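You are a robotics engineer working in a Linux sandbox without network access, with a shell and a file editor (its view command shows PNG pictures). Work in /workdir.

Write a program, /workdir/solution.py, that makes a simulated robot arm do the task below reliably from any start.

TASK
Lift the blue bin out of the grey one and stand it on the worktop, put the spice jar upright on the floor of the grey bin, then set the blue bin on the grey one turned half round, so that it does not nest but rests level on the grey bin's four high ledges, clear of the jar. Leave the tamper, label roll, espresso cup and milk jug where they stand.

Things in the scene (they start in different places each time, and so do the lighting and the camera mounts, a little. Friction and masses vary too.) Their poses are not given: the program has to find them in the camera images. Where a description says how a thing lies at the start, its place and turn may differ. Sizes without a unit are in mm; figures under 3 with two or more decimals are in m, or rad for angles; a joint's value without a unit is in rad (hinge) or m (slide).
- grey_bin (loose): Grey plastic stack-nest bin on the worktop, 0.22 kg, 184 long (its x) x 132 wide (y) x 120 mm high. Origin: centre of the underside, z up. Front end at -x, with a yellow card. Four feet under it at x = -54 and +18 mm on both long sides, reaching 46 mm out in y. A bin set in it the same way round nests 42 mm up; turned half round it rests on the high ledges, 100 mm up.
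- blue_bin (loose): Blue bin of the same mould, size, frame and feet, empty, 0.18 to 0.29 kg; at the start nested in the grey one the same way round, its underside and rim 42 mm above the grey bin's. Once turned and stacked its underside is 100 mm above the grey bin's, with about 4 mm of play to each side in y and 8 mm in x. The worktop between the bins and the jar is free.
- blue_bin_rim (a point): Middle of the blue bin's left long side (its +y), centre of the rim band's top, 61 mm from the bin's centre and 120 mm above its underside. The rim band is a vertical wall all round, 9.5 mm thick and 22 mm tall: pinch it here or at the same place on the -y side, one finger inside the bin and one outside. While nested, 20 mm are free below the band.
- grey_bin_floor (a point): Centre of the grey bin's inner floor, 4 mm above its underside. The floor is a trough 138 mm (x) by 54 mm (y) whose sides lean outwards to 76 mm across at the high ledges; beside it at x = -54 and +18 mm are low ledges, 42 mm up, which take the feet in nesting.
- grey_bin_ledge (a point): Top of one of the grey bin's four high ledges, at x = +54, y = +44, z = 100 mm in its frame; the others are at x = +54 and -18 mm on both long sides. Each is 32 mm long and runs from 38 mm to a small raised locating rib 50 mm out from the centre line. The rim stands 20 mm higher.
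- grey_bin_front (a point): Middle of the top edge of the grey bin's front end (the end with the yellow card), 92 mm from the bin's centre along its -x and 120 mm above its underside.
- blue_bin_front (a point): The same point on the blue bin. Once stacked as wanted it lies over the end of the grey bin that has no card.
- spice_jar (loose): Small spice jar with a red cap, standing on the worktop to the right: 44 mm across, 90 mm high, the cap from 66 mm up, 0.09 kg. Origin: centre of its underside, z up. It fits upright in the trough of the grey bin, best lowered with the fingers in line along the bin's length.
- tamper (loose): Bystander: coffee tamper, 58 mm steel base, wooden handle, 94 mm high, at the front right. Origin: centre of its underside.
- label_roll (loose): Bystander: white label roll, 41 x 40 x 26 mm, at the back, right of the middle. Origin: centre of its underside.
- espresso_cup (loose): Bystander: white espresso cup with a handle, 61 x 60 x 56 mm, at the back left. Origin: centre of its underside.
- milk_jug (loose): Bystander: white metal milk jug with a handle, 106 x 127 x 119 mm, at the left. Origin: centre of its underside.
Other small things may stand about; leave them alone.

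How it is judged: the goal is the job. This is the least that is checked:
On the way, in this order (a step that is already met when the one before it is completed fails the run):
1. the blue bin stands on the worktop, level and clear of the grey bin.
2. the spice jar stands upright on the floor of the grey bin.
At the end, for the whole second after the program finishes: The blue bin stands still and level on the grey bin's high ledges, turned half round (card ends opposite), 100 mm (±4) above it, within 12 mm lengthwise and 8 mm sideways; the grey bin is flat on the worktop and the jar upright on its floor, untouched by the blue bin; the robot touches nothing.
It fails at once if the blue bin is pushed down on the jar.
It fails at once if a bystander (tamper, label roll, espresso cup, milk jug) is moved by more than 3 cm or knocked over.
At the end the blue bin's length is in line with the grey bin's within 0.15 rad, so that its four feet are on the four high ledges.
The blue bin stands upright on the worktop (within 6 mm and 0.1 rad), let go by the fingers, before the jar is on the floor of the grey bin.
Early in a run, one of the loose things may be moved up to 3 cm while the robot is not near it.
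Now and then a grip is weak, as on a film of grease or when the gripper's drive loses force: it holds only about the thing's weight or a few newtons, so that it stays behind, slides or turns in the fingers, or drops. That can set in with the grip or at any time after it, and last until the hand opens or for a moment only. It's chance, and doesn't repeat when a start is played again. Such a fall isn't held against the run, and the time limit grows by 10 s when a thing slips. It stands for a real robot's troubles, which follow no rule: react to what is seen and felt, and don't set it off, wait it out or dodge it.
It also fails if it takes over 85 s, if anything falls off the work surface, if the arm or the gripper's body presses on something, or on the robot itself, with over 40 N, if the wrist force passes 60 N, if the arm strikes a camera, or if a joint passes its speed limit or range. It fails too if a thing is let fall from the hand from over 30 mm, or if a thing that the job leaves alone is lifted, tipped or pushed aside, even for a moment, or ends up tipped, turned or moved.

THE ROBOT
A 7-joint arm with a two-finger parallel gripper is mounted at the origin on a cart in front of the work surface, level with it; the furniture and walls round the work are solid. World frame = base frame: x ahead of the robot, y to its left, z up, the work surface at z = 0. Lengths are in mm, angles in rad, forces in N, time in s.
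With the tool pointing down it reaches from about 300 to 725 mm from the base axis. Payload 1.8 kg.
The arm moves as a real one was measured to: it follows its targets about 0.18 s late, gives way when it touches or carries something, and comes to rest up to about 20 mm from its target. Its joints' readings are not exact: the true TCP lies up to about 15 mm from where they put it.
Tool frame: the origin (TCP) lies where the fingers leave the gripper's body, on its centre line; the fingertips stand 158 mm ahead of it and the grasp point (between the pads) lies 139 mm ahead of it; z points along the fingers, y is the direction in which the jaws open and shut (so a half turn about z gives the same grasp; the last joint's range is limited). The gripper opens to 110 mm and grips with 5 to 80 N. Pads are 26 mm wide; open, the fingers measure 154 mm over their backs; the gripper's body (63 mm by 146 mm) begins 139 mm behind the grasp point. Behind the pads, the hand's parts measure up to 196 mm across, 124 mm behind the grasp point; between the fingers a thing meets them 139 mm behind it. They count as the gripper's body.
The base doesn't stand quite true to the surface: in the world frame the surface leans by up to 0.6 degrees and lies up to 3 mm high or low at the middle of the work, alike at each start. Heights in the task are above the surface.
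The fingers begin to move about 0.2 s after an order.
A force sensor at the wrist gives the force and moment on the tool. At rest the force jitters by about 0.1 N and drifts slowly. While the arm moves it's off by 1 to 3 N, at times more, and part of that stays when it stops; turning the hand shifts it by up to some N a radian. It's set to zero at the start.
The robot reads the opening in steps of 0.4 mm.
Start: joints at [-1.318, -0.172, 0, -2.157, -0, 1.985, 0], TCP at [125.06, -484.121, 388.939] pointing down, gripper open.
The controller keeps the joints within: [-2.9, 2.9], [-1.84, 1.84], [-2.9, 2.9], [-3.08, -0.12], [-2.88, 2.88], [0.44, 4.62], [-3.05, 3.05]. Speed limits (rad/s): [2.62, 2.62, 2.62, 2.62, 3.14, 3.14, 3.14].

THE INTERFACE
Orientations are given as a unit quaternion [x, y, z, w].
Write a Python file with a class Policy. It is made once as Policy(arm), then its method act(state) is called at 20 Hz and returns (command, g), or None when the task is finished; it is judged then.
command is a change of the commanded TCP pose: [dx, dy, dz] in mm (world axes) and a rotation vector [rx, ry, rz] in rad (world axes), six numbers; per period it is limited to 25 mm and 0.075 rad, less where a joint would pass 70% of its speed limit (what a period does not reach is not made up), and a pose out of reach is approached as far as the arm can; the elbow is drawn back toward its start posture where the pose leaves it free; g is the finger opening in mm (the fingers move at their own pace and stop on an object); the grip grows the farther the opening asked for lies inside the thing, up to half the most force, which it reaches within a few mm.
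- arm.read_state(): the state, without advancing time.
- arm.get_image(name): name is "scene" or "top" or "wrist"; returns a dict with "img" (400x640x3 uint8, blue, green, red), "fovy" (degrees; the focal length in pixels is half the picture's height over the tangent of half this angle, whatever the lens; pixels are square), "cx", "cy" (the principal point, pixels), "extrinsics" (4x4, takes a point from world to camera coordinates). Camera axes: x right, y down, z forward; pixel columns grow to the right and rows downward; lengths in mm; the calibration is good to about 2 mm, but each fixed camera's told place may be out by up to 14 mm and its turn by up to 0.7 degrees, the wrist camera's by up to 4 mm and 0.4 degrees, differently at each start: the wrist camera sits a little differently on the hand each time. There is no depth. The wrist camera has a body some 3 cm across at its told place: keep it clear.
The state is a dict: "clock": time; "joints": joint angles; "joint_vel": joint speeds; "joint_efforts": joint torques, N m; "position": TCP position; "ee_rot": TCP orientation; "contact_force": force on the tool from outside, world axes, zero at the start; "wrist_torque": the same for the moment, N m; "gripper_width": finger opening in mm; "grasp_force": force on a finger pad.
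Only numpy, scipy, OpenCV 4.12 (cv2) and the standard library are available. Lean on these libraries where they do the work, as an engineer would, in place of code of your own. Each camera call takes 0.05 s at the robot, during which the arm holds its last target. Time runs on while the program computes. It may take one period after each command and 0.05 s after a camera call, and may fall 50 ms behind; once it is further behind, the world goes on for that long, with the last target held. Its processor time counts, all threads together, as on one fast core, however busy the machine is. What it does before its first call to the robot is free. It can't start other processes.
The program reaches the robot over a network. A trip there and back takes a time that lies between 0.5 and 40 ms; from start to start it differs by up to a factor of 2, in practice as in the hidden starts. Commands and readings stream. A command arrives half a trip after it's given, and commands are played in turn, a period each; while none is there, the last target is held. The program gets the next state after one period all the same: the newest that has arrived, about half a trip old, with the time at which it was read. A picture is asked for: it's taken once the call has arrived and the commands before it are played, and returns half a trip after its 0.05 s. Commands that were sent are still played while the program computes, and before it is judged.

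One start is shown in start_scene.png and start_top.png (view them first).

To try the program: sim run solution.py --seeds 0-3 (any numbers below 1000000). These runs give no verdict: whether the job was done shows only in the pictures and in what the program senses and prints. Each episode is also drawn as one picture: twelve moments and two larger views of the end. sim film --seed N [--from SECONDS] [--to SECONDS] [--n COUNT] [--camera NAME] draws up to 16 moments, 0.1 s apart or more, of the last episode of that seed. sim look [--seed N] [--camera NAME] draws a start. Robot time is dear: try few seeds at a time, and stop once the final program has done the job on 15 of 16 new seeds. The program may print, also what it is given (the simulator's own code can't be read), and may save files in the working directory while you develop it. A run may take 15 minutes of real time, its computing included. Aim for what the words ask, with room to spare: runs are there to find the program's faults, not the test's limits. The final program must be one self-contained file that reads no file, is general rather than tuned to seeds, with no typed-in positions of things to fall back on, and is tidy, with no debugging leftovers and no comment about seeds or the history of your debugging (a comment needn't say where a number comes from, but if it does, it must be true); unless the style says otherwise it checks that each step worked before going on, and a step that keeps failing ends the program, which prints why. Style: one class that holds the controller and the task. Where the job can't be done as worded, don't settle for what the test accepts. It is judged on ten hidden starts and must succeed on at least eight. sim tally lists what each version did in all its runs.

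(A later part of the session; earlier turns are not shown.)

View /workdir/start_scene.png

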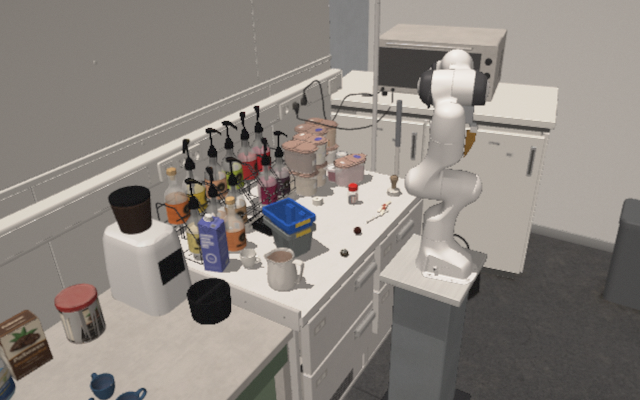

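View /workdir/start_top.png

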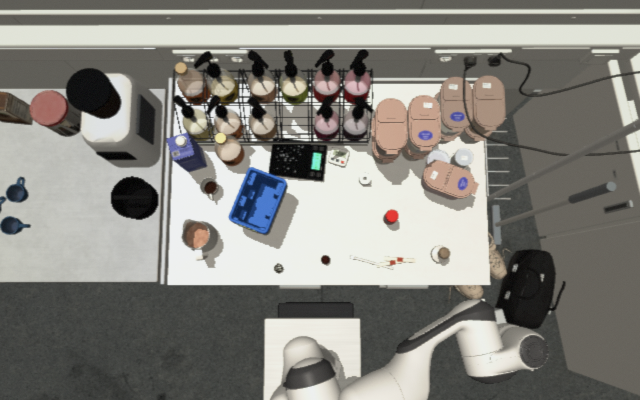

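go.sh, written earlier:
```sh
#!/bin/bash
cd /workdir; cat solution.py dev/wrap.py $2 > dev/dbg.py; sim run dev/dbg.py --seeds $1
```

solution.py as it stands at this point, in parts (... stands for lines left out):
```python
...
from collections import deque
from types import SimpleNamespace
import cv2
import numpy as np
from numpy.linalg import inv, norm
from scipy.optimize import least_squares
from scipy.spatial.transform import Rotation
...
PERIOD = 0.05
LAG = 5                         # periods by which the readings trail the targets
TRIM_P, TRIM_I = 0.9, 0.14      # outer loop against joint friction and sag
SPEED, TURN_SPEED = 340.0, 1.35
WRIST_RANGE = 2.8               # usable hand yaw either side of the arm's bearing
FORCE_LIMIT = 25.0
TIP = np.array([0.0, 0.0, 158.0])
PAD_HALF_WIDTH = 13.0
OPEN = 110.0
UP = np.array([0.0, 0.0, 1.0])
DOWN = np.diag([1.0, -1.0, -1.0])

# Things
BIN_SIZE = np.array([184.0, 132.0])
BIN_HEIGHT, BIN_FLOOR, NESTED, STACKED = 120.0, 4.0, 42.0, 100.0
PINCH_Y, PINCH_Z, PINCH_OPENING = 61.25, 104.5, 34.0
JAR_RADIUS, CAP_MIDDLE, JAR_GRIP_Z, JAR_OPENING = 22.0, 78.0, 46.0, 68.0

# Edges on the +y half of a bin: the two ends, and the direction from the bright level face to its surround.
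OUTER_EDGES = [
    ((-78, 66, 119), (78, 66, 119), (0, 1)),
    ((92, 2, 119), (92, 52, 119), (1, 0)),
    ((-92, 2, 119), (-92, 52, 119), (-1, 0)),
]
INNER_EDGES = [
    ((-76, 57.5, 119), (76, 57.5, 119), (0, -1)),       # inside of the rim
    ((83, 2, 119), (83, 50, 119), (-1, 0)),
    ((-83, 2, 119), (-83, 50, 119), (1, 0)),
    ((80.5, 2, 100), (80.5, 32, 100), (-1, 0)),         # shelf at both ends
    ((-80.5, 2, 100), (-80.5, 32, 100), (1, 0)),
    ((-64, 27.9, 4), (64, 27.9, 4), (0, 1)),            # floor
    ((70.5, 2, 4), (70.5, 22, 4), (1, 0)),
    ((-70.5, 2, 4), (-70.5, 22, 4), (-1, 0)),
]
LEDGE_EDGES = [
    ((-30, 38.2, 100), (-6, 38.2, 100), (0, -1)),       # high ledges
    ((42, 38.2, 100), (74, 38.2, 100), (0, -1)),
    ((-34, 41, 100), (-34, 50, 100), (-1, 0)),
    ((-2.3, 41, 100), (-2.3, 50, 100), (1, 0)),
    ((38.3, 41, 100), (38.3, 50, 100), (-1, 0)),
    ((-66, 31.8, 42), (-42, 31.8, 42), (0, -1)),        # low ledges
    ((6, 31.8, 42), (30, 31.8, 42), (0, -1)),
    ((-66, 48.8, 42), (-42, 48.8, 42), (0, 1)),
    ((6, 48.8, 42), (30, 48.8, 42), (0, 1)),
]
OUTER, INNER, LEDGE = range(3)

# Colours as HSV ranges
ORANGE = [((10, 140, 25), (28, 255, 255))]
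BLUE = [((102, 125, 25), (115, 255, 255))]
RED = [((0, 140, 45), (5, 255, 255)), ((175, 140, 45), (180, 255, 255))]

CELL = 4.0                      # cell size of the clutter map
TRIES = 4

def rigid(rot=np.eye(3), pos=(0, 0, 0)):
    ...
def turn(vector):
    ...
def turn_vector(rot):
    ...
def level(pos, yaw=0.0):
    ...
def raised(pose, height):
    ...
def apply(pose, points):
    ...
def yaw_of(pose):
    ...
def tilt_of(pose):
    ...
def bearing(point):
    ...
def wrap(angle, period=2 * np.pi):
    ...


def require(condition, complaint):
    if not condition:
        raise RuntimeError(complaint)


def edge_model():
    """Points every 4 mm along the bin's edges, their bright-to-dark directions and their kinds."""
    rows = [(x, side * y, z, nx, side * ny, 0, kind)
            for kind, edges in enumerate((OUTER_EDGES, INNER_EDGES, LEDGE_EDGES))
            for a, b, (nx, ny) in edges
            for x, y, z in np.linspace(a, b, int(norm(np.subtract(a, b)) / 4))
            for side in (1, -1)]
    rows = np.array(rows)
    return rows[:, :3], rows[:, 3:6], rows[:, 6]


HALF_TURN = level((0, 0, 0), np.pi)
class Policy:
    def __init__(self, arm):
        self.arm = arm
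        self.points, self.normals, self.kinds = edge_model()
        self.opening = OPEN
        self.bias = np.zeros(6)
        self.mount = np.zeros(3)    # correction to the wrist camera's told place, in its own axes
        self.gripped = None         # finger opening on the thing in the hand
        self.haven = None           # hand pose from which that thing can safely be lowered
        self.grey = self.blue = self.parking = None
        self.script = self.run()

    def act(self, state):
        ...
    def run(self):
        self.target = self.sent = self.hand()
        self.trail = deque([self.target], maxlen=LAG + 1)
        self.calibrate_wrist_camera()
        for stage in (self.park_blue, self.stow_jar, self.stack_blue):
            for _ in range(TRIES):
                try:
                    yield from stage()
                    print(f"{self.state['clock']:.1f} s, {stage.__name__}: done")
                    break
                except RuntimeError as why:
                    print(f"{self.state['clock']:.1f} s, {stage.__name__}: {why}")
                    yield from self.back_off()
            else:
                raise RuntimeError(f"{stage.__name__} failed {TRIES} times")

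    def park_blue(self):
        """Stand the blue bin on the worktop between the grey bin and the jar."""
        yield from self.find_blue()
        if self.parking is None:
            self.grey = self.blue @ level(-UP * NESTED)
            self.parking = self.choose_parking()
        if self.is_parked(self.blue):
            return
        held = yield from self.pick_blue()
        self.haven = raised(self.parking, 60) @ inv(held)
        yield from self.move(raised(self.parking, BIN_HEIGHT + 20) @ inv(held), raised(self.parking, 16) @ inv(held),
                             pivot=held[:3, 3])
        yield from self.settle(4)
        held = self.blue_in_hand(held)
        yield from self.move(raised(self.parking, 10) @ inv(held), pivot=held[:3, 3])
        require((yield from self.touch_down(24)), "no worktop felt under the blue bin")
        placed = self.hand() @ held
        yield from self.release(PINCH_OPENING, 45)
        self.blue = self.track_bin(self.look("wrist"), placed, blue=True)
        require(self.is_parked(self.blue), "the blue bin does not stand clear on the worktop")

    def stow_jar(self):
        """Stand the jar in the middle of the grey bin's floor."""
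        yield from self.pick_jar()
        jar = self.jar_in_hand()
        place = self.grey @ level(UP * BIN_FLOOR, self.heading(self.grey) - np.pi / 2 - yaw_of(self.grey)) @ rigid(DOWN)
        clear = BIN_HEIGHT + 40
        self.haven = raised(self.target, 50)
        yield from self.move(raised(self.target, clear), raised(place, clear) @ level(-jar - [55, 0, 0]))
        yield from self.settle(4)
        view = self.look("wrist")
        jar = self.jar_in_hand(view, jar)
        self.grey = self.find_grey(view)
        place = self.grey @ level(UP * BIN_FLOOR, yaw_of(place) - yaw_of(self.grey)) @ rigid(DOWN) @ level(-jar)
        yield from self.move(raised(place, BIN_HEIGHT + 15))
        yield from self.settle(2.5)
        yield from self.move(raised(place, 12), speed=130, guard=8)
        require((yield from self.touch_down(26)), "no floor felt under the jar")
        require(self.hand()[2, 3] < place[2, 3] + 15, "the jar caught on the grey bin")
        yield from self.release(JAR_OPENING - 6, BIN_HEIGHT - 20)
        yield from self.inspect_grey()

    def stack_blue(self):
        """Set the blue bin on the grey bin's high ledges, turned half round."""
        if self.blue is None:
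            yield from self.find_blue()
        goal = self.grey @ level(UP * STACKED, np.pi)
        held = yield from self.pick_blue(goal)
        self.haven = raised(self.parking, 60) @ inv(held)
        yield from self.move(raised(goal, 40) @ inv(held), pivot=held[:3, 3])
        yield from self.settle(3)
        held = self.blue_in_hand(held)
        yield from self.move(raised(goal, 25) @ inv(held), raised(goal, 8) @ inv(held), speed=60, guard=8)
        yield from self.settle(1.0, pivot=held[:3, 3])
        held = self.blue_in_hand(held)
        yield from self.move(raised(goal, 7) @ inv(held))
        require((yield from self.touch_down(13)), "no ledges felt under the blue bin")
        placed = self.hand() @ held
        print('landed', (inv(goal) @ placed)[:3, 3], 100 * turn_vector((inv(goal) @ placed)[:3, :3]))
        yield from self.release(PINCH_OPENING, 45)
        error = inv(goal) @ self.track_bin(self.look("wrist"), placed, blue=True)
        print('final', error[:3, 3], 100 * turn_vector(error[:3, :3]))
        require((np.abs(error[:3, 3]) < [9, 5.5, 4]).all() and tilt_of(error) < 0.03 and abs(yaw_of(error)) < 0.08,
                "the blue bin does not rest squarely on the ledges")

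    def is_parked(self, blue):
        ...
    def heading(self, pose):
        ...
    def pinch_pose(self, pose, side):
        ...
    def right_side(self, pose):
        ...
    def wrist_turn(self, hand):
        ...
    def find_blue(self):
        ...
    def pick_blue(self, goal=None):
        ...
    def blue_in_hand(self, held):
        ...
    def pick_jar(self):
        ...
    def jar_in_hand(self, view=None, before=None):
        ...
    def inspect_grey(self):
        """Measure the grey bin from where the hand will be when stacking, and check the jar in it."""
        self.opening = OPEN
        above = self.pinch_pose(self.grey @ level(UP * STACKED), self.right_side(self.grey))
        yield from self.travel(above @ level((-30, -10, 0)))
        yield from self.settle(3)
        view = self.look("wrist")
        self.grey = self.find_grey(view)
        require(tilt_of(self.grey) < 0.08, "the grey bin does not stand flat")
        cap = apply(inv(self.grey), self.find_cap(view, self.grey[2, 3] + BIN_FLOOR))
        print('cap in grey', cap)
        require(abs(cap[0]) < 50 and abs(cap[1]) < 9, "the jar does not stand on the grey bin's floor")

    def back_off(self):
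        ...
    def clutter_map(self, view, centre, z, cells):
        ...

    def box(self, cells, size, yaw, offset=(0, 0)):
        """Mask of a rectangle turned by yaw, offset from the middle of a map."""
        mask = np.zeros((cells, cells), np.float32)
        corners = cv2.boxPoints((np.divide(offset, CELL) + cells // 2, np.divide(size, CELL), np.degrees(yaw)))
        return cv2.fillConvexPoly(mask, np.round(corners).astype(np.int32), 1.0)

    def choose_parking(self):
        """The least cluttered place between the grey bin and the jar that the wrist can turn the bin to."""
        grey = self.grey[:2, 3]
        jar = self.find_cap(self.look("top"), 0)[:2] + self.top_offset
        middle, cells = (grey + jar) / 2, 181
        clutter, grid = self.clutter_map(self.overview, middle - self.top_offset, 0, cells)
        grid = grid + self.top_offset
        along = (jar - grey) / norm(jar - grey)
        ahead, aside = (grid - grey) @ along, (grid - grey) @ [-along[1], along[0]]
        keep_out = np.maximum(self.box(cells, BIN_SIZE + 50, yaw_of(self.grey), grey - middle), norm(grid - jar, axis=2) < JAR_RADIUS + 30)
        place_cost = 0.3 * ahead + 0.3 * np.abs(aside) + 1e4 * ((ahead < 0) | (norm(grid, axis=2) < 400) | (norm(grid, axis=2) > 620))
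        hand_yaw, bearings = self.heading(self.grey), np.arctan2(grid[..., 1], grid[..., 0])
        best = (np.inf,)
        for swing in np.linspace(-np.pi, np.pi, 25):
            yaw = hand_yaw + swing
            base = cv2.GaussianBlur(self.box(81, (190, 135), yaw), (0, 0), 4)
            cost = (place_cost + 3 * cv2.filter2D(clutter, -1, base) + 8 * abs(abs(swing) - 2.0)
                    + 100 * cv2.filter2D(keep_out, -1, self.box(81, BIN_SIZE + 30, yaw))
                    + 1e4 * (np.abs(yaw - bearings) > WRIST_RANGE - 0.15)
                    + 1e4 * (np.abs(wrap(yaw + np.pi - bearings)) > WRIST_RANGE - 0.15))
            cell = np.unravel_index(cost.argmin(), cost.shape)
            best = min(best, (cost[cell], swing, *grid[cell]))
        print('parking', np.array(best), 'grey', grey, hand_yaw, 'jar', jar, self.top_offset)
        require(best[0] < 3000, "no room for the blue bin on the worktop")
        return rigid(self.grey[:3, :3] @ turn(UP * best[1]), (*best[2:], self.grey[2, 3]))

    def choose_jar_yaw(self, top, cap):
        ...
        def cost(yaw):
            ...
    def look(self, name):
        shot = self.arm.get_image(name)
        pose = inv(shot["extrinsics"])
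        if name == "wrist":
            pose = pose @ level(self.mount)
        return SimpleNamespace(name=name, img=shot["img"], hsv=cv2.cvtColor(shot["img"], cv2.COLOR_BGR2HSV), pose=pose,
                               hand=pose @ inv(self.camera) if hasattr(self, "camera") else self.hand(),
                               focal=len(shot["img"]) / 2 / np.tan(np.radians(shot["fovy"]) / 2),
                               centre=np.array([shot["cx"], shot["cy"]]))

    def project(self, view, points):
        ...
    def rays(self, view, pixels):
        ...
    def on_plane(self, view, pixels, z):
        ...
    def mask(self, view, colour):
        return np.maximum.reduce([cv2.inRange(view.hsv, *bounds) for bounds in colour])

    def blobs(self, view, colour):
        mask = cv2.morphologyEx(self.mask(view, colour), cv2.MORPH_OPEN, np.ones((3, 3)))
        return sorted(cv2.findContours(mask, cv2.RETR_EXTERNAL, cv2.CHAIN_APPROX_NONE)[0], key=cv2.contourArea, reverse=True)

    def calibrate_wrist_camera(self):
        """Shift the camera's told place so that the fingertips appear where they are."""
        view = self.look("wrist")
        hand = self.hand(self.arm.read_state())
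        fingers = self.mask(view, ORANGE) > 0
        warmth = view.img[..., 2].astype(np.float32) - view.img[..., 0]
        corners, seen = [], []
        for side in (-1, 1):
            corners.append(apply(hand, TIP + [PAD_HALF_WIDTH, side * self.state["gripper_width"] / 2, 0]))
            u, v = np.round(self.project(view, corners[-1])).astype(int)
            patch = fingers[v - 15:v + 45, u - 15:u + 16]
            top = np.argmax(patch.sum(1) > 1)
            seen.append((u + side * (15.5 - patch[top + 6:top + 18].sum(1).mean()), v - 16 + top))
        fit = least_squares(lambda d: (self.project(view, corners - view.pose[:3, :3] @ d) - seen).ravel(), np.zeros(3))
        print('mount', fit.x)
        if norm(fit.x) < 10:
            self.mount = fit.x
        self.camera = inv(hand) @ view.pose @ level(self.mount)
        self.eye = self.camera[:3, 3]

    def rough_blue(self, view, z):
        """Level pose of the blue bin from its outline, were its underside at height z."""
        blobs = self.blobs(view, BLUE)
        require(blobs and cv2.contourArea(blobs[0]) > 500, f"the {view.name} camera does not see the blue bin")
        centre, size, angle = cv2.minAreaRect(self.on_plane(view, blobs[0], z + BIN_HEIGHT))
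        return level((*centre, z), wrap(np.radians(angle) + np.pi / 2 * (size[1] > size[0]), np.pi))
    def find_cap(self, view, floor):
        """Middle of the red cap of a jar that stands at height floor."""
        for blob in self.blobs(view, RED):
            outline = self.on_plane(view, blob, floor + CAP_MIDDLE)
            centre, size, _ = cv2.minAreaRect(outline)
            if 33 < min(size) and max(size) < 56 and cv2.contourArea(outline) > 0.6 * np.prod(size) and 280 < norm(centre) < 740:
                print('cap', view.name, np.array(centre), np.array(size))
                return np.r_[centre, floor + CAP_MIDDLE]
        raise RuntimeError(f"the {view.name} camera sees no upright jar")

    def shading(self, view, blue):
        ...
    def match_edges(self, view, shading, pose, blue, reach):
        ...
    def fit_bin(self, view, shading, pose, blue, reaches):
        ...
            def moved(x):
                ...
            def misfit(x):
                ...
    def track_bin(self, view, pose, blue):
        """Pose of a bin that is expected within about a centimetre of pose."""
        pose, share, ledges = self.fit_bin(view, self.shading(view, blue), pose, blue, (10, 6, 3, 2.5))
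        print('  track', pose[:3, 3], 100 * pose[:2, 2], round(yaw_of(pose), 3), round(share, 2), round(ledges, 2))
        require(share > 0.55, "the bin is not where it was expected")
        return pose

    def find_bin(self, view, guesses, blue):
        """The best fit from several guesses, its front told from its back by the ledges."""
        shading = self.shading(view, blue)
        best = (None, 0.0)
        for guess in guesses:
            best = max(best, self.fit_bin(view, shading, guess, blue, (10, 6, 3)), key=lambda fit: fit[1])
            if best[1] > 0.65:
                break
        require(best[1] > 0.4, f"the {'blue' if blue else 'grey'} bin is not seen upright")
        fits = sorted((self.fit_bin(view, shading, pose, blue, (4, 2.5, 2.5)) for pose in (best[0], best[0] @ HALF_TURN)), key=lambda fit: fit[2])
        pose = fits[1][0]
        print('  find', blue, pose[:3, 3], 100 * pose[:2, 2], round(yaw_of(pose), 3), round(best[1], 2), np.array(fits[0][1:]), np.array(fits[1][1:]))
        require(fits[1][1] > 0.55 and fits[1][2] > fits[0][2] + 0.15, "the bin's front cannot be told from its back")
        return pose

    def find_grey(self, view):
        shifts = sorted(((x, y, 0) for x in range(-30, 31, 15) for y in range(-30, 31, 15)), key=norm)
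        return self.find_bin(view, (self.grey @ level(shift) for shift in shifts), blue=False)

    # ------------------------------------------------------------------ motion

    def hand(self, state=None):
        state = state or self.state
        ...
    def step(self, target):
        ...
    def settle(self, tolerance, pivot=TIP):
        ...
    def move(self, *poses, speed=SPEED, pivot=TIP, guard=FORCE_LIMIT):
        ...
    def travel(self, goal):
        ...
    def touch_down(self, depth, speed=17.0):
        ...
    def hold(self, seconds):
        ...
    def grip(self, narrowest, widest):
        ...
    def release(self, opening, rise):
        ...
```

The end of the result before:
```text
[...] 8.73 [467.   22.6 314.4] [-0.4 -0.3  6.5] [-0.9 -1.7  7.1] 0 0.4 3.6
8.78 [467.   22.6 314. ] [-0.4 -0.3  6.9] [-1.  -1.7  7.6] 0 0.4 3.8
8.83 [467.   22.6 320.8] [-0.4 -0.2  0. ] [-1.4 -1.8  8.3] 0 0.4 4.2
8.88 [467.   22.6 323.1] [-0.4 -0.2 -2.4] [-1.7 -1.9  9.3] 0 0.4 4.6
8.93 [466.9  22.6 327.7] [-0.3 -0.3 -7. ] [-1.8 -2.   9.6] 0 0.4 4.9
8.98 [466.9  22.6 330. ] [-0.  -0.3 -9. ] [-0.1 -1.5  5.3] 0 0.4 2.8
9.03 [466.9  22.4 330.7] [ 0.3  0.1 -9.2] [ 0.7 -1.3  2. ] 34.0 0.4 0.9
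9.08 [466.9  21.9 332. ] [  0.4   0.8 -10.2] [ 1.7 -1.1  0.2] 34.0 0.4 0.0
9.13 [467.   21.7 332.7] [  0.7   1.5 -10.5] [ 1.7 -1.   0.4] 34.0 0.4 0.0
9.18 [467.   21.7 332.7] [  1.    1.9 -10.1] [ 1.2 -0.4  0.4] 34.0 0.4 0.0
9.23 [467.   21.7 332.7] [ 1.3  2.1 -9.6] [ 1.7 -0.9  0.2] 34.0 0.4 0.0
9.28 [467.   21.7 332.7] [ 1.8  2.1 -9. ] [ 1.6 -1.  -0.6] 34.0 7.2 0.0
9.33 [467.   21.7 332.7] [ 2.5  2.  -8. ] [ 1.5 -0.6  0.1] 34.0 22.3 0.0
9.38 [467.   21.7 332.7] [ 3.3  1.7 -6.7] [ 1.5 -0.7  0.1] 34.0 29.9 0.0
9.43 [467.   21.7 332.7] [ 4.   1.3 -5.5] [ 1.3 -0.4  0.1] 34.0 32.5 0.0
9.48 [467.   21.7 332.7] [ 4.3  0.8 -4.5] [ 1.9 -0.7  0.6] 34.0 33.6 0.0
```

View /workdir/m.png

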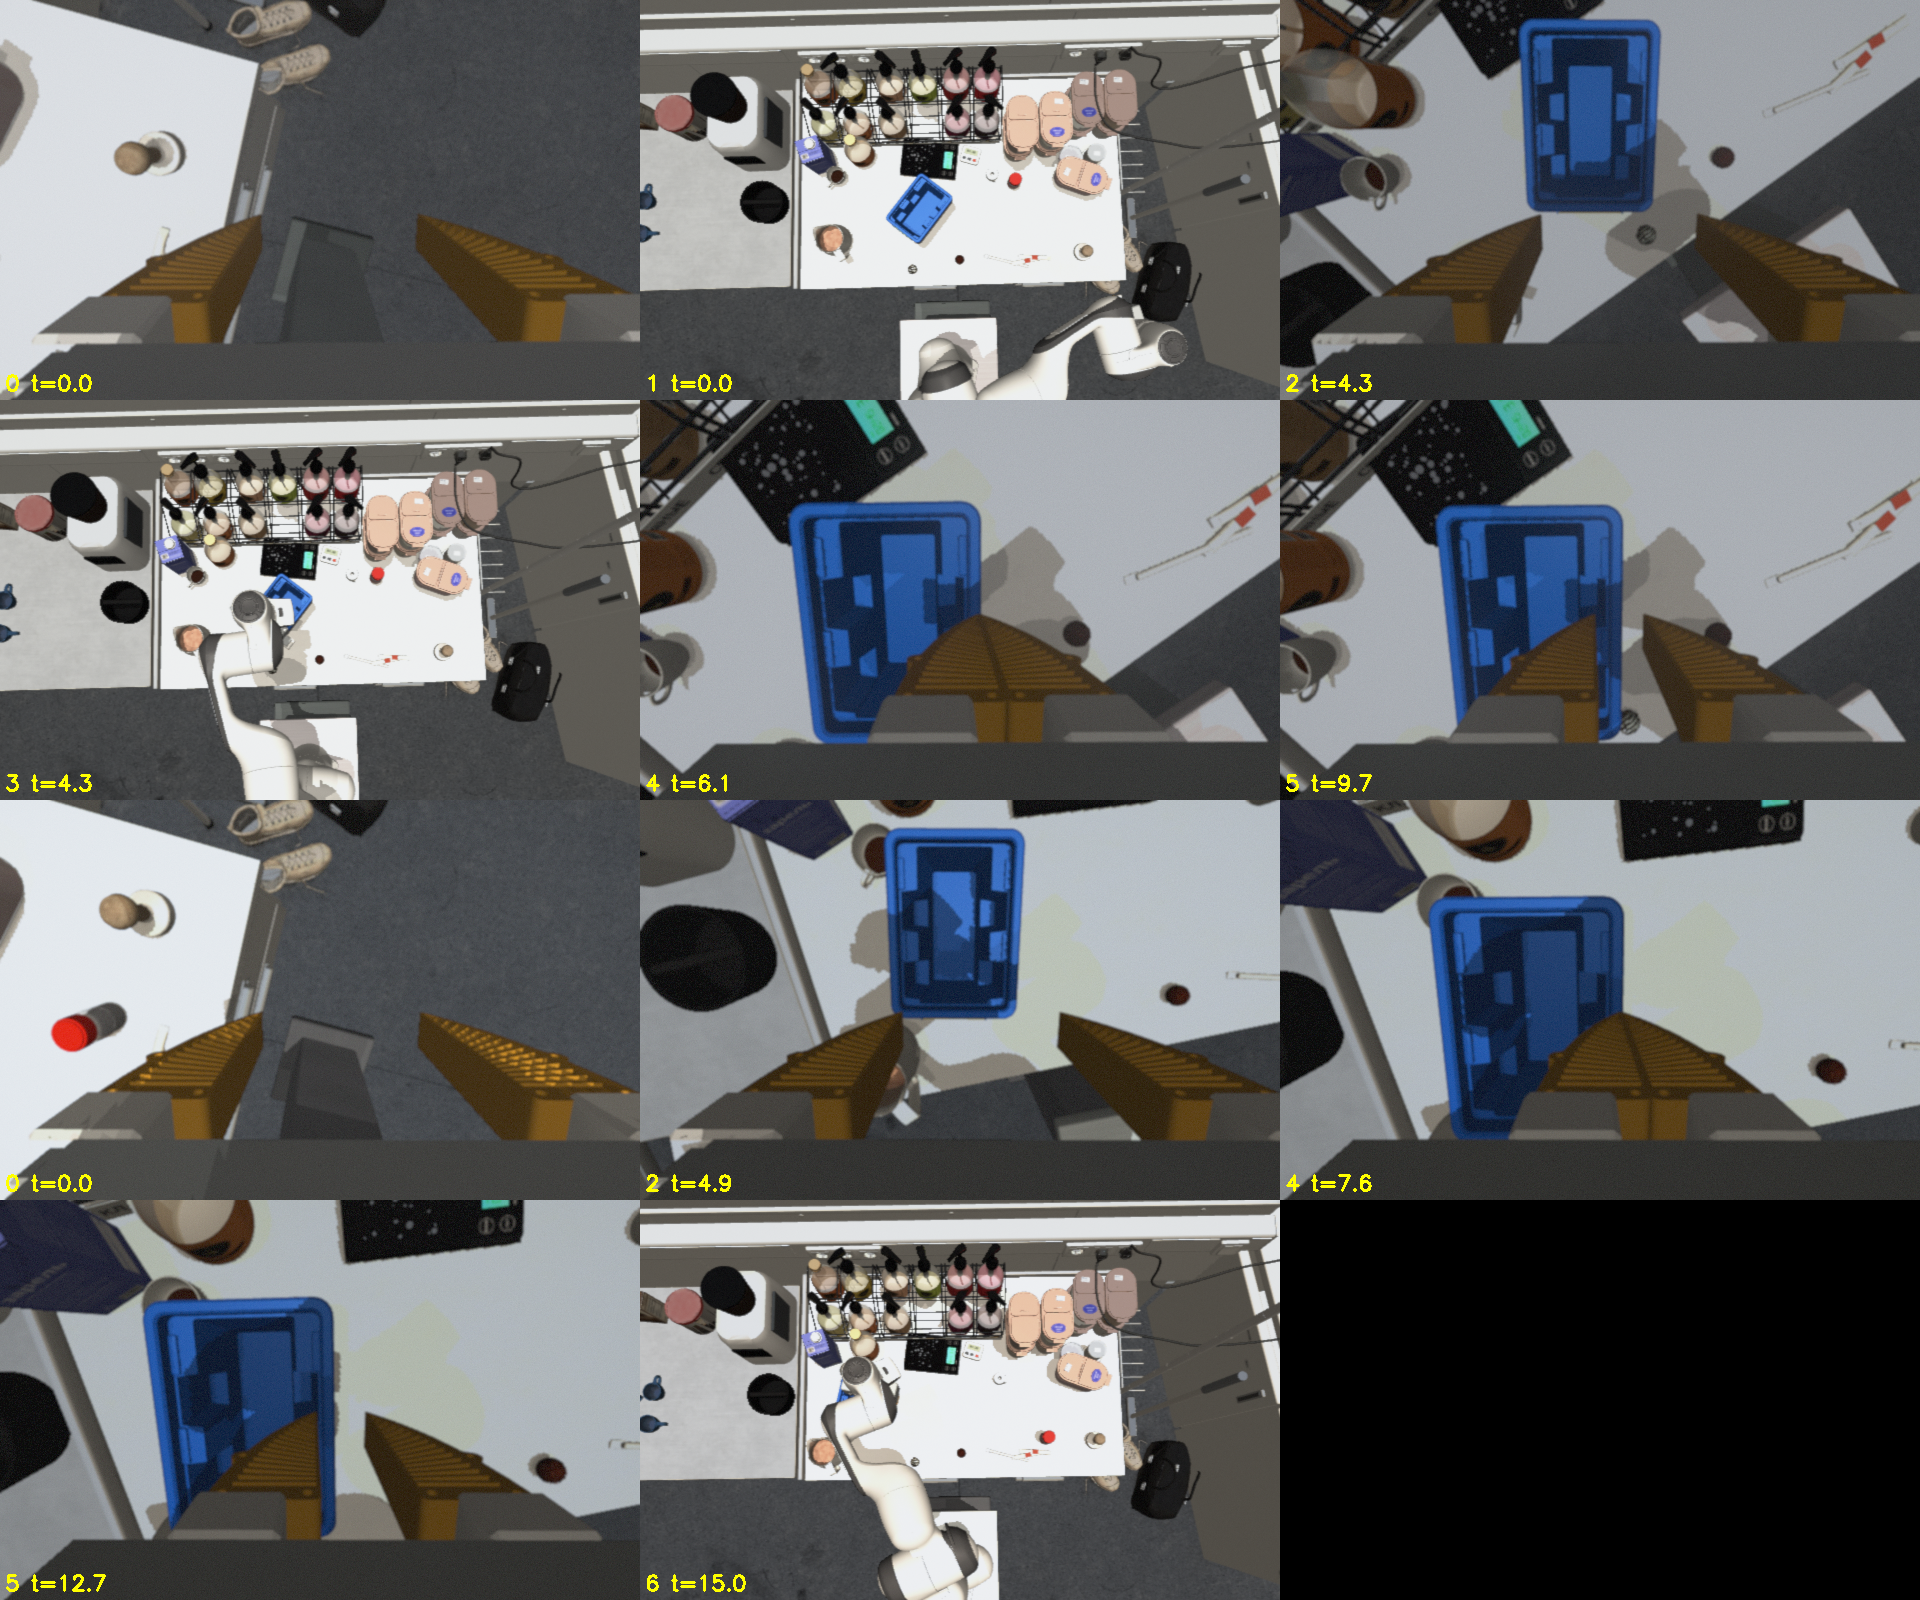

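```bash
cd /workdir; for s in 1 2 9 10 11 12 13 14 15 16; do sim look --seed $s --camera wrist >/dev/null; done; ls pics | tail -30 | tr '\n' ' '; cat > dev/cal.py <<'E'
import pickle,cv2,numpy as np
np.set_printoptions(suppress=True,precision=2,linewidth=170)
def feats(img):
    hsv=cv2.cvtColor(img,cv2.COLOR_BGR2HSV); m=cv2.inRange(hsv,(10,110,20),(28,255,255))>0; I=img.astype(np.float32)
    out=[]
    for side,u in ((-1,260),(1,417)):
        p=m[200:262,u-15:u+16]; top=200+np.argmax(p.sum(1)>3)
        rows=slice(top+12,top+26); e=int(round(u+side*(15.5-m[rows,u-15:u+16].sum(1).mean())))
        prof=I[rows,e-5:e+6].mean(0); w=prof[:,2]-prof[:,0]
        fg,bg=(w[:2].mean(),w[-2:].mean())[::-side]
        a=(w-bg)/(fg-bg); out+= [e+side*(5.5-a.sum()),top]
    return np.array(out)
for n in range(4):
    log,v=pickle.load(open(f'dev/logs/{n:03d}.pkl','rb'))
    if v: print(n,v[0].focal,v[0].centre,feats(v[0].img),log[0][0]['gripper_width'],(np.linalg.inv(v[0].hand)@v[0].pose)[:3].ravel())
for s,i in zip([3,4,5,6,7,8,1,2,9,10,11,12,13,14,15,16],range(16,32)):
    img=cv2.imread(f'pics/look_{i}.png'); f=feats(img)
    m=cv2.inRange(cv2.cvtColor(img,cv2.COLOR_BGR2HSV),(10,110,20),(28,255,255))>0
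    body=np.max(np.nonzero(m[:,500:560].sum(1)>15)); r=m[body-12]; 
    st=[np.nonzero(r[:320])[0].min(),320+np.nonzero(r[320:])[0].max()]
    print(s,f,'gap',round(f[2]-f[0],2),'mid',round((f[2]+f[0])/2,1),'body',body,'stalk',st,st[1]-st[0])
E
python3 dev/cal.py
```

```text
look_10.png look_11.png look_12.png look_13.png look_14.png look_15.png look_16.png look_17.png look_18.png look_19.png look_2.png look_20.png look_21.png look_22.png look_23.png look_24.png look_25.png look_26.png look_27.png look_28.png look_29.png look_3.png look_30.png look_31.png look_4.png look_5.png look_6.png look_7.png look_8.png look_9.png 0 326.7427398202997 [312.   202.83] [261.59 222.   417.72 222.  ] 110.376 [ -0.    -0.98  -0.21  69.42   1.    -0.     0.   -18.74  -0.    -0.21   0.98 -63.44]
2 326.7427398202997 [312.   202.83] [261.96 214.   418.41 213.  ] 110.376 [ -0.    -0.98  -0.21  69.42   1.    -0.     0.   -18.73  -0.    -0.21   0.98 -63.44]
3 326.7427398202997 [312.   202.83] [261.22 217.   415.88 215.  ] 110.376 [ -0.    -0.98  -0.21  69.42   1.    -0.     0.   -18.74  -0.    -0.21   0.98 -63.44]
3 [259.92 219.   417.71 218.  ] gap 157.79 mid 338.8 body 359 stalk [np.int64(170), np.int64(569)] 399
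4 [261.2  217.   416.04 215.  ] gap 154.85 mid 338.6 body 341 stalk [np.int64(174), np.int64(560)] 386
5 [261.89 214.   418.19 214.  ] gap 156.3 mid 340.0 body 339 stalk [np.int64(174), np.int64(568)] 394
6 [261.6  220.   420.11 219.  ] gap 158.51 mid 340.9 body 365 stalk [np.int64(171), np.int64(575)] 404
7 [258.87 220.   416.43 219.  ] gap 157.56 mid 337.6 body 357 stalk [np.int64(166), np.int64(564)] 398
8 [258.73 220.   416.03 220.  ] gap 157.3 mid 337.4 body 363 stalk [np.int64(166), np.int64(562)] 396
1 [256.63 221.   413.26 220.  ] gap 156.63 mid 334.9 body 362 stalk [np.int64(163), np.int64(557)] 394
2 [261.67 222.   417.82 222.  ] gap 156.14 mid 339.7 body 366 stalk [np.int64(174), np.int64(563)] 389
9 [246.65 220.   420.12 219.  ] gap 173.47 mid 333.4 body 361 stalk [np.int64(175), np.int64(572)] 397
10 [257.03 220.   412.01 219.  ] gap 154.98 mid 334.5 body 357 stalk [np.int64(167), np.int64(552)] 385
11 [263.38 222.   418.46 221.  ] gap 155.08 mid 340.9 body 364 stalk [np.int64(177), np.int64(564)] 387
12 [258.96 218.   417.56 217.  ] gap 158.61 mid 338.3 body 359 stalk [np.int64(167), np.int64(570)] 403
13 [263.78 219.   421.31 218.  ] gap 157.53 mid 342.5 body 364 stalk [np.int64(176), np.int64(574)] 398
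14 [261.62 222.   418.39 220.  ] gap 156.77 mid 340.0 body 364 stalk [np.int64(174), np.int64(567)] 393
15 [230.67 220.   412.95 219.  ] gap 182.29 mid 321.8 body 359 stalk [np.int64(156), np.int64(560)] 404
16 [246.31 223.   417.26 223.  ] gap 170.95 mid 331.8 body 371 stalk [np.int64(167), np.int64(566)] 399
```

```bash
cd /workdir; cat > dev/cal.py <<'E'
import pickle,cv2,numpy as np
np.set_printoptions(suppress=True,precision=2,linewidth=170)
def step(p):
    d=np.diff(p); k=np.argmax(np.convolve(d,[1,2,1],'same')[2:-2])+2; w=np.maximum(d[k-2:k+3],0)
    return k+.5+w@np.arange(-2,3)/w.sum()
def feats(img):
    I=img.astype(np.float32); w=I[...,2]-I[...,0]; s=w/(I[...,2]+I[...,0]+10); out=[]
    for side,u in ((-1,260),(1,417)):
        v=214; cols=u+side*np.arange(-11,12)
        e=u+side*(step(w[v+14:v+27,cols].mean(0))-11)
        c=int(round(e))+side*np.arange(2,5)
        out+=[e,v-11+step(s[v-11:v+16,c].mean(1))]
    return np.array(out)
ims=[]
for s,i in zip([3,4,5,6,7,8,1,2,9,10,11,12,13,14,15,16],range(16,32)):
    img=cv2.imread(f'pics/look_{i}.png'); f=feats(img); print(s,f,round(f[2]-f[0],2)); ims.append(cv2.resize(img[200:260,235:285],None,fx=4,fy=4))
cv2.imwrite('m.png',np.vstack([np.hstack(ims[:8]),np.hstack(ims[8:])]))
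E
python3 dev/cal.py
```

View /workdir/m.png

```text
3 [259.7  218.4  417.94 217.38] 158.23
4 [261.05 215.42 415.96 213.98] 154.91
5 [262.22 213.02 418.25 212.36] 156.03
6 [261.28 219.44 420.29 218.09] 159.01
7 [258.57 219.1  416.52 217.82] 157.94
8 [258.6  219.44 416.45 218.84] 157.85
1 [256.41 220.3  413.42 218.6 ] 157.0
2 [261.45 221.69 418.45 220.77] 156.99
9 [262.8  216.92 420.35 216.35] 157.55
10 [256.9  219.68 412.38 218.1 ] 155.48
11 [262.82 220.93 418.8  220.66] 155.98
12 [258.69 217.13 417.65 216.27] 158.96
13 [263.6  217.18 421.5  217.36] 157.9
14 [261.41 219.71 418.54 218.65] 157.13
15 [254.57 217.66 413.05 217.21] 158.49
16 [259.37 221.19 417.59 221.24] 158.22
```

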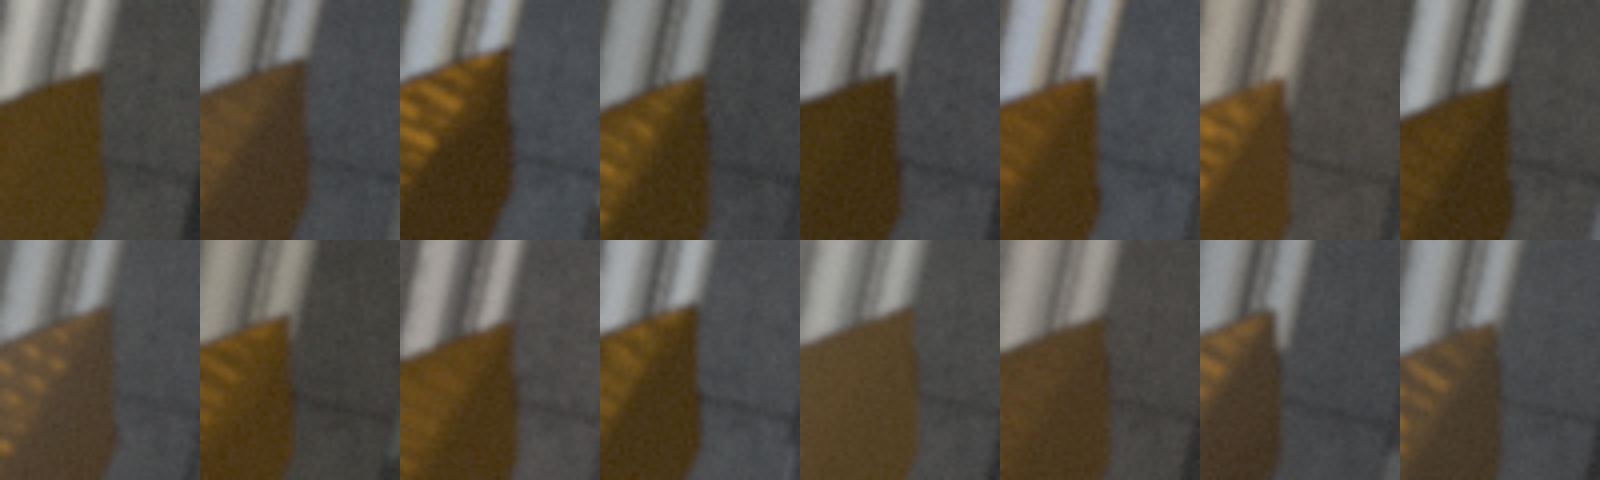

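```bash
cd /workdir; python3 -c "
import pickle,cv2,numpy as np
log,v=pickle.load(open('dev/logs/000.pkl','rb'))
a=cv2.resize(v[1].img[60:210,340:500],None,fx=5,fy=5,interpolation=cv2.INTER_CUBIC)
b=cv2.resize(v[23].img[100:250,260:420],None,fx=5,fy=5,interpolation=cv2.INTER_CUBIC)
c=cv2.resize(np.hstack([v[10].img[:200,:400],v[9].img[:200,:400]]),None,fx=2,fy=2)
cv2.imwrite('m.png',np.vstack([np.hstack([a,b]),c]))"
```

View /workdir/m.png

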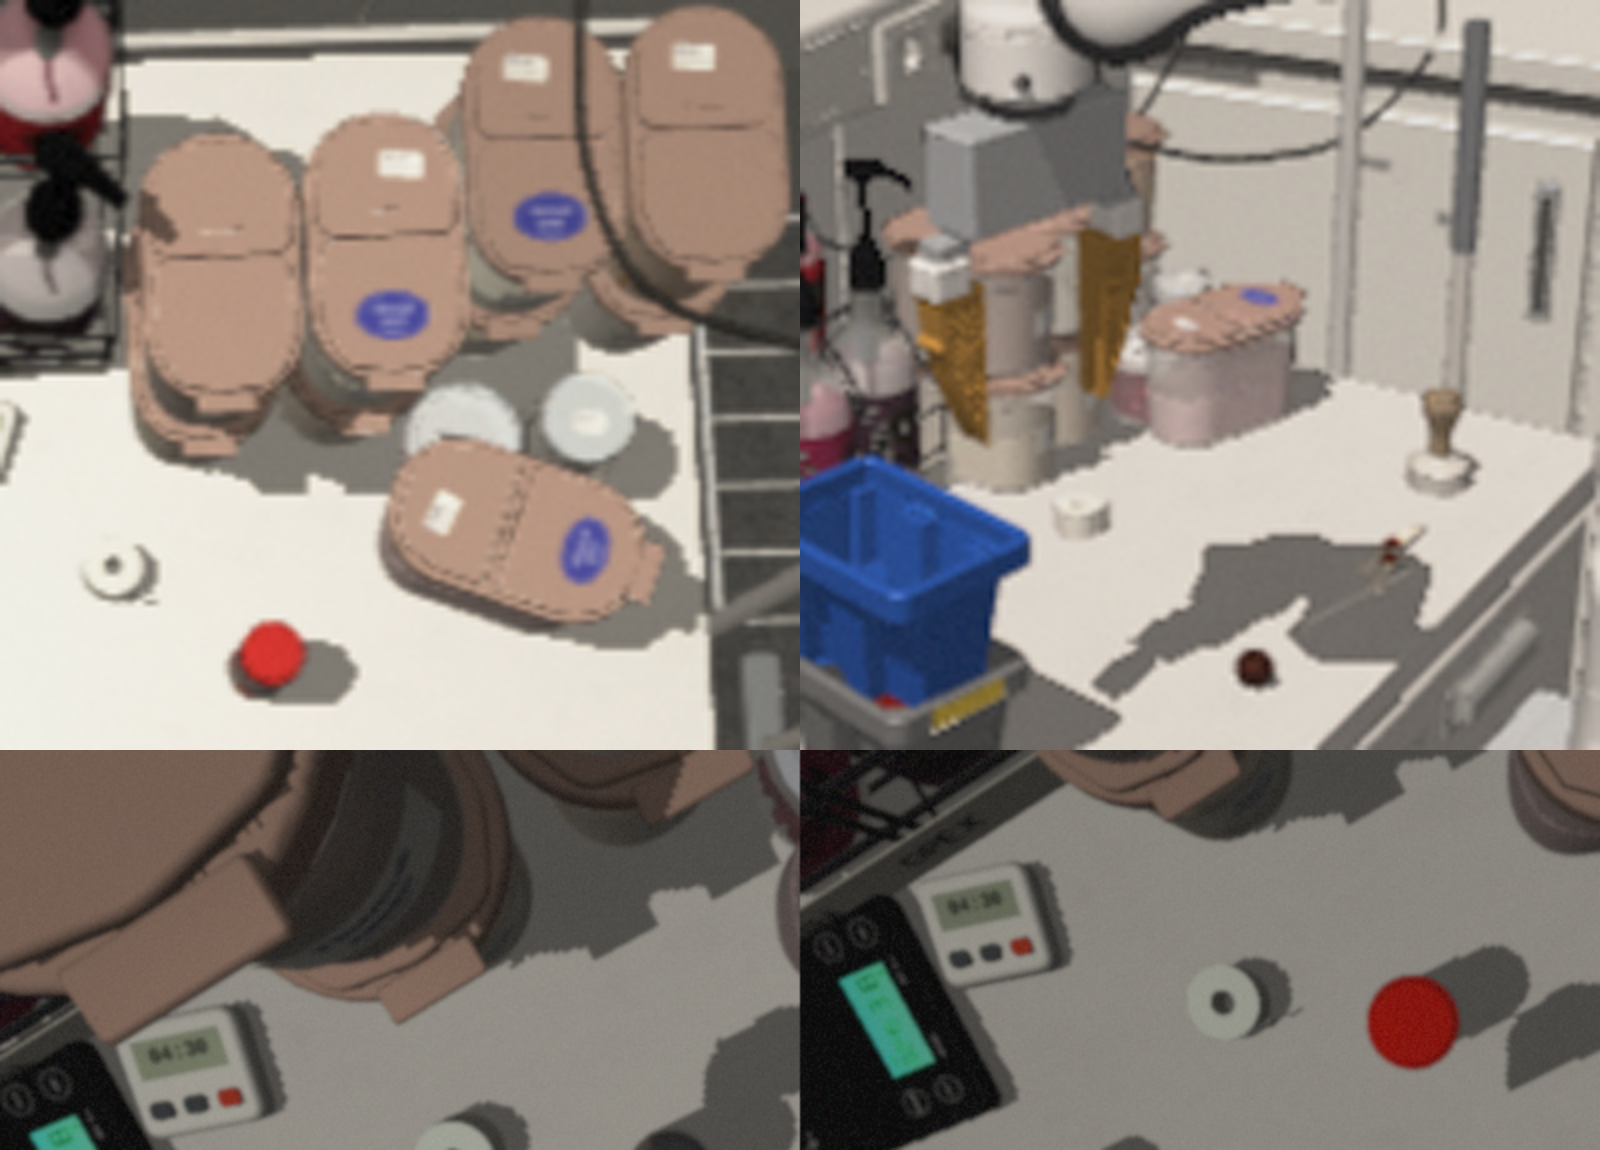

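```bash
cd /workdir; cat > dev/ed.py <<'E'
import re
def load(): return open('/workdir/solution.py').read()
def save(s): open('/workdir/solution.py','w').write(s)
def rep(s,a,b):
    assert s.count(a)==1,(s.count(a),a); return s.replace(a,b)
def meth(s,name,new):
    m=re.search(r'    def '+name+r'\(.*?(?=\n    def |\n    # ---|\Z)',s,re.S); assert m,name
    return s[:m.start()]+(new.strip('\n')+'\n' if new.strip() else '')+s[m.end()+(0 if new.strip() else 1):]
E
cat > dev/p1.py <<'E'
from ed import *
s=load()
s=meth(s,'calibrate_wrist_camera','''
    def calibrate_wrist_camera(self):
        """Shift the camera's told place so that the open fingertips appear where they are."""
        view = self.look("wrist")
        hand = self.hand(self.arm.read_state())
        blue, _, red = cv2.split(view.img.astype(np.float32))
        warmth, purity = red - blue, (red - blue) / (red + blue + 10)
        corners, seen = [], []
        for side in (-1, 1):
            corners.append(apply(hand, TIP + [TIP_HALF_WIDTH, side * OPEN / 2, 0]))
            u, v = np.round(self.project(view, corners[-1])).astype(int)
            u = u + side * (steepest_rise(warmth[v + 10:v + 23, u + side * np.arange(-11, 12)].mean(0)) - 11)
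            v = v + steepest_rise(purity[v - 13:v + 14, round(u) + side * np.arange(2, 5)].mean(1)) - 13
            seen.append((u, v))
        shift = least_squares(lambda d: (self.project(view, corners - view.pose[:3, :3] @ d) - seen).ravel(), np.zeros(3)).x
        print('mount', shift)
        require(norm(shift) < 12, "the wrist camera does not see the fingertips")
        self.mount = level(shift)
        self.camera = inv(hand) @ view.pose @ self.mount
        self.eye = self.camera[:3, 3]
''')
s=rep(s,"PAD_HALF_WIDTH = 13.0","TIP_HALF_WIDTH = 10.3")
s=rep(s,"self.mount = np.zeros(3)    # correction to the wrist camera's told place, in its own axes","self.mount = np.eye(4)      # correction to the wrist camera's told place\n        self.camera = np.eye(4)     # the wrist camera's pose in the hand")
s=rep(s,"pose = pose @ level(self.mount)","pose = pose @ self.mount")
s=rep(s,'''hand=pose @ inv(self.camera) if hasattr(self, "camera") else self.hand(),''',"hand=pose @ inv(self.camera),")
s=rep(s,"def edge_model():",'''def steepest_rise(profile):
    """Sub-pixel index at which a profile rises most steeply."""
    slope = np.diff(profile)
    peak = np.argmax(np.convolve(slope, [1, 2, 1], "same")[2:-2]) + 2
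    weights = np.maximum(slope[peak - 2:peak + 3], 1e-6)
    return peak + 0.5 + np.average(np.arange(-2, 3), weights=weights)


def edge_model():''')
s=rep(s,"((10, 140, 25), (28, 255, 255))","((10, 85, 25), (28, 255, 255))")
s=rep(s,"104.5, 34.0","107.0, 34.0")
s=meth(s,'track_bin','')
s=meth(s,'find_grey','')
s=meth(s,'find_bin','''
    def find_bin(self, view, guesses, blue):
        """The first good fit from a series of guesses, the bin's front told from its back by the ledges."""
        shading = self.shading(view, blue)
        for n, guess in enumerate(guesses):
            pose, share, ledges = self.fit_bin(view, shading, guess, blue, (10, 6, 3, 2.5))
            if share > 0.55 and ledges < 0.6:
                pose, share, ledges = self.fit_bin(view, shading, pose @ HALF_TURN, blue, (4, 2.5, 2.5))
            if share > 0.62 and ledges >= 0.6:
                print('  find', n, 'blue' if blue else 'grey', pose[:3, 3], 100 * pose[:2, 2], round(yaw_of(pose), 3), round(share, 2), round(ledges, 2))
                return pose
        raise RuntimeError(f"the {'blue' if blue else 'grey'} bin is not seen where it should be")

    def track_bin(self, view, pose, blue):
        """Pose of a bin that is expected within a few centimetres of pose."""
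        shifts = sorted(((x, y, 0) for x in range(-30, 31, 15) for y in range(-30, 31, 15)), key=norm)
        return self.find_bin(view, (pose @ level(shift) for shift in shifts), blue)
''')
s=s.replace("self.find_grey(view)","self.track_bin(view, self.grey, blue=False)")
s=meth(s,'find_blue','''
    def find_blue(self, rough=None):
        """Measure the blue bin from above; without a rough pose, the scene camera, which the arm does not block, gives one."""
        self.opening = OPEN
        if rough is None:
            rough = level(self.rough_blue(self.look("scene"), -20)[:3, 3] + UP * 60, self.heading(self.grey))
        for _ in range(3):
            rot = turn(UP * yaw_of(rough)) @ DOWN
            yield from self.travel(rigid(rot, apply(rough, [10, 0, BIN_HEIGHT + 330]) - rot @ self.eye))
            yield from self.settle(6)
            view = self.look("wrist")
            aimed, rough = rough, self.rough_blue(view, NESTED)
            try:
                self.blue = self.find_bin(view, [self.rough_blue(view, z) for z in (NESTED, 0, STACKED)], blue=True)
                return
            except RuntimeError:
                if norm(rough[:2, 3] - aimed[:2, 3]) < 20:
                    break
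        raise RuntimeError("the blue bin is not seen upright")
''')
s=rep(s,'''        yield from self.find_blue()
        if self.parking is None:
            self.grey = self.blue @ level(-UP * NESTED)
            self.parking = self.choose_parking()
        if self.is_parked''','''        if self.blue is None:
            yield from self.find_blue()
        if self.is_parked''')
s=rep(s,'''        self.calibrate_wrist_camera()
''','''        self.calibrate_wrist_camera()
        yield from self.survey()
''')
s=rep(s,'''    def park_blue(self):''','''    def survey(self):
        """Find the nested bins, tie the top camera to the arm's frame by them, and plan where the blue one will stand."""
        overview = self.look("top")
        rough = self.rough_blue(overview, NESTED)
        yield from self.find_blue(rough)
        self.top_offset = self.blue[:2, 3] - rough[:2, 3]
        self.grey = self.blue @ level(-UP * NESTED)
        self.parking = self.choose_parking(overview)

    def park_blue(self):''')
s=rep(s,"def choose_parking(self)","def choose_parking(self, overview)")
s=rep(s,"self.overview, middle","overview, middle")
s=rep(s,"33 < min(size)","30 < min(size)")
save(s)
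E
(cd dev; python3 p1.py)
cat > dev/touch.py <<'E'

_B3=Policy
class Policy(_B3):
    def grip(self,a,b):
        if a<10:
            t=self.target; z=self.hand()[2,3]
            print('LEDGE',(yield from self.touch_down(12,8)),z-self.hand()[2,3])
            yield from self.move(t); yield from self.settle(1.2)
        yield from super().grip(a,b)
E
dev/go.sh 4-5 dev/touch.py
```

```text
seed 4: ran (52.99 s, 0.06 s of it while the program computed)
  peaks (forces smoothed over 0.04 s; joint_speed as a share of its limit): {'wrist_N': 9.88, 'joint_speed': 0.56}
  printed:
    mount [-0.15  2.19 -2.82]
      find 0 blue [510.19  66.81  41.74] [-1.83  1.07] -0.683 0.99 1.0
    cap top [ 599.79 -237.68] [35.96 36.36]
    parking [  95.84   -1.57  436.13 -135.32] grey [510.96  66.36] -0.6827349724341991 jar [ 617.3 -249. ] [ 17.51 -11.32]
      find 0 blue [508.61  69.27  40.74] [-1.89  0.79] -0.679 0.79 0.9
    pinch [  0.14 -60.01 106.82]
    LEDGE True 5.380379999741194
      find 0 blue [509.43  69.17  41.26] [-1.68  0.65] -0.671 0.79 0.91
    held [  0.37 -61.34 264.  ] [0.3  0.04] 7.182000000000001 40
      find 0 blue [ 431.55 -136.02   14.84] [-0.13  0.86] -2.253 0.81 0.95
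    held [  0.34 -60.56 264.38] [ 0.35 -0.59] 7.182000000000001 40
      find 3 blue [ 444.63 -143.37   -1.54] [-1.71  1.39] -2.282 0.76 0.96
    18.0 s, park_blue: done
    cap top [ 599.79 -237.68] [35.96 36.36]
    jar yaw -3.0772897006952427 64.64632119727867
    cap wrist [ 622.02 -254.9 ] [42.23 40.23]
    jar [  0.03   0.   204.  ] 40.068 40
    jar [  0.03   0.   205.87] 40.068 40
      find 0 grey [513.08  67.68   0.76] [-2.47  0.95] -0.682 0.94 0.98
      find 0 grey [508.79  68.9    0.8 ] [-1.59  0.36] -0.681 0.96 0.96
    cap wrist [508.97  66.19] [42.14 43.39]
    cap in grey [ 3.05 -1.4  81.98]
    32.8 s, stow_jar: done
      find 0 blue [ 439.23 -147.95   -2.9 ] [-0.9   1.43] -2.283 0.77 0.89
    pinch [ -3.36  60.66 106.78]
    LEDGE False 6.146199882417079
      find 0 blue [ 440.96 -145.34   -2.11] [-0.91  1.94] -2.277 0.8 0.85
    held [  2.96 -60.95 263.76] [ 0.41 -0.5 ] 7.182000000000001 41
      find 0 blue [505.01  71.79 140.64] [-1.12  0.33] 2.462 0.81 0.86
    held [  2.72 -60.51 263.75] [ 0.69 -0.7 ] 7.182000000000001 41
      find 0 blue [506.99  70.49 108.74] [-1.55  0.47] 2.462 0.8 0.85
    held [  2.71 -60.52 263.77] [ 0.68 -0.72] 7.182000000000001 41
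    landed [-1.81  1.64 -1.51] [ 0.02  0.15 -0.19]
      find 0 blue [508.3   70.14  98.34] [-1.86  0.75] 2.463 0.84 0.96
    final [-0.26 -1.36 -2.46] [0.13 0.45 0.27]
    51.6 s, stack_blue: done
    log 4 t 51.6
seed 5: ran (57.56 s, 0.12 s of it while the program computed)
  peaks (forces smoothed over 0.04 s; joint_speed as a share of its limit): {'wrist_N': 10.37, 'joint_speed': 0.54}
  printed:
    mount [-1.21  3.59 -1.37]
      find 0 blue [525.53 250.72  41.77] [-2.35  1.05] -0.241 0.99 0.98
    cap top [ 385.02 -330.37] [36.21 35.97]
    parking [ 65.71  -1.57 482.17  48.9 ] grey [526.52 250.27] -0.2409077125175676 jar [ 397.83 -336.47] [12.8  -6.11]
      find 0 blue [523.69 253.    40.76] [-2.17  1.1 ] -0.239 0.81 0.91
    pinch [ -0.47 -59.98 106.59]
    LEDGE False 5.515071518892967
      find 0 blue [523.74 253.26  41.61] [-1.88  1.3 ] -0.237 0.82 0.94
    held [ -0.22 -61.46 263.45] [ 0.3 -0.1] 7.182000000000001 41
      find 0 blue [475.91  49.61  13.84] [0.35 0.89] -1.812 0.82 0.92
    held [  0.04 -60.26 263.83] [ 0.17 -1.09] 7.182000000000001 41
      find 3 blue [492.11  45.69  -1.  ] [-2.05  0.83] -1.828 0.81 0.93
    19.3 s, park_blue: done
    cap top [ 385.02 -330.37] [36.21 35.97]
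    jar yaw -1.00914816077963 37.23428376091428
    cap wrist [ 386.03 -340.27] [42.08 43.03]
    jar [ -4.51   0.   204.  ] 40.068 40
    jar [ -4.51   0.   210.38] 40.068 40
      find 0 grey [526.32 253.69   1.15] [-2.23  0.26] -0.245 0.96 0.97
      find 0 grey [524.04 252.15   1.4 ] [-1.94  0.48] -0.245 0.98 0.96
    cap wrist [525.62 248.4 ] [41.62 43.  ]
    cap in grey [ 4.08 -3.25 81.93]
    39.1 s, stow_jar: done
      find 0 blue [489.61  41.32  -2.1 ] [-1.66  1.26] -1.828 0.76 0.9
    pinch [  0.55  62.05 106.38]
    LEDGE False 5.347747005029589
      find 0 blue [490.29  38.88  -0.99] [-2.05  1.69] -1.834 0.79 0.85
    held [ -2.3  -61.05 263.03] [ 0.23 -0.43] 7.182000000000001 42
      find 0 blue [518.54 243.08 136.07] [0.38 8.  ] 2.895 0.73 0.8
    held [ -3.2  -53.15 269.54] [ 0.7  -7.39] 6.048 40
      find 0 blue [519.12 253.94 110.01] [-1.79  0.25] 2.899 0.74 0.8
    held [ -3.41 -52.75 269.15] [ 0.88 -7.51] 6.048 40
    landed [-2.15 -1.22 -2.05] [-0.31 -0.24 -0.27]
      find 0 blue [525.47 252.95  97.91] [-2.29  0.9 ] 2.893 0.75 0.88
    final [-3.12 -1.13 -3.54] [ 0.32  0.44 -0.32]
    56.2 s, stack_blue: done
    log 5 t 56.2
seed 4 drawn, picture: /workdir/pics/film_7_4.png
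seed 5 drawn, picture: /workdir/pics/film_7_5.png
2 run
```

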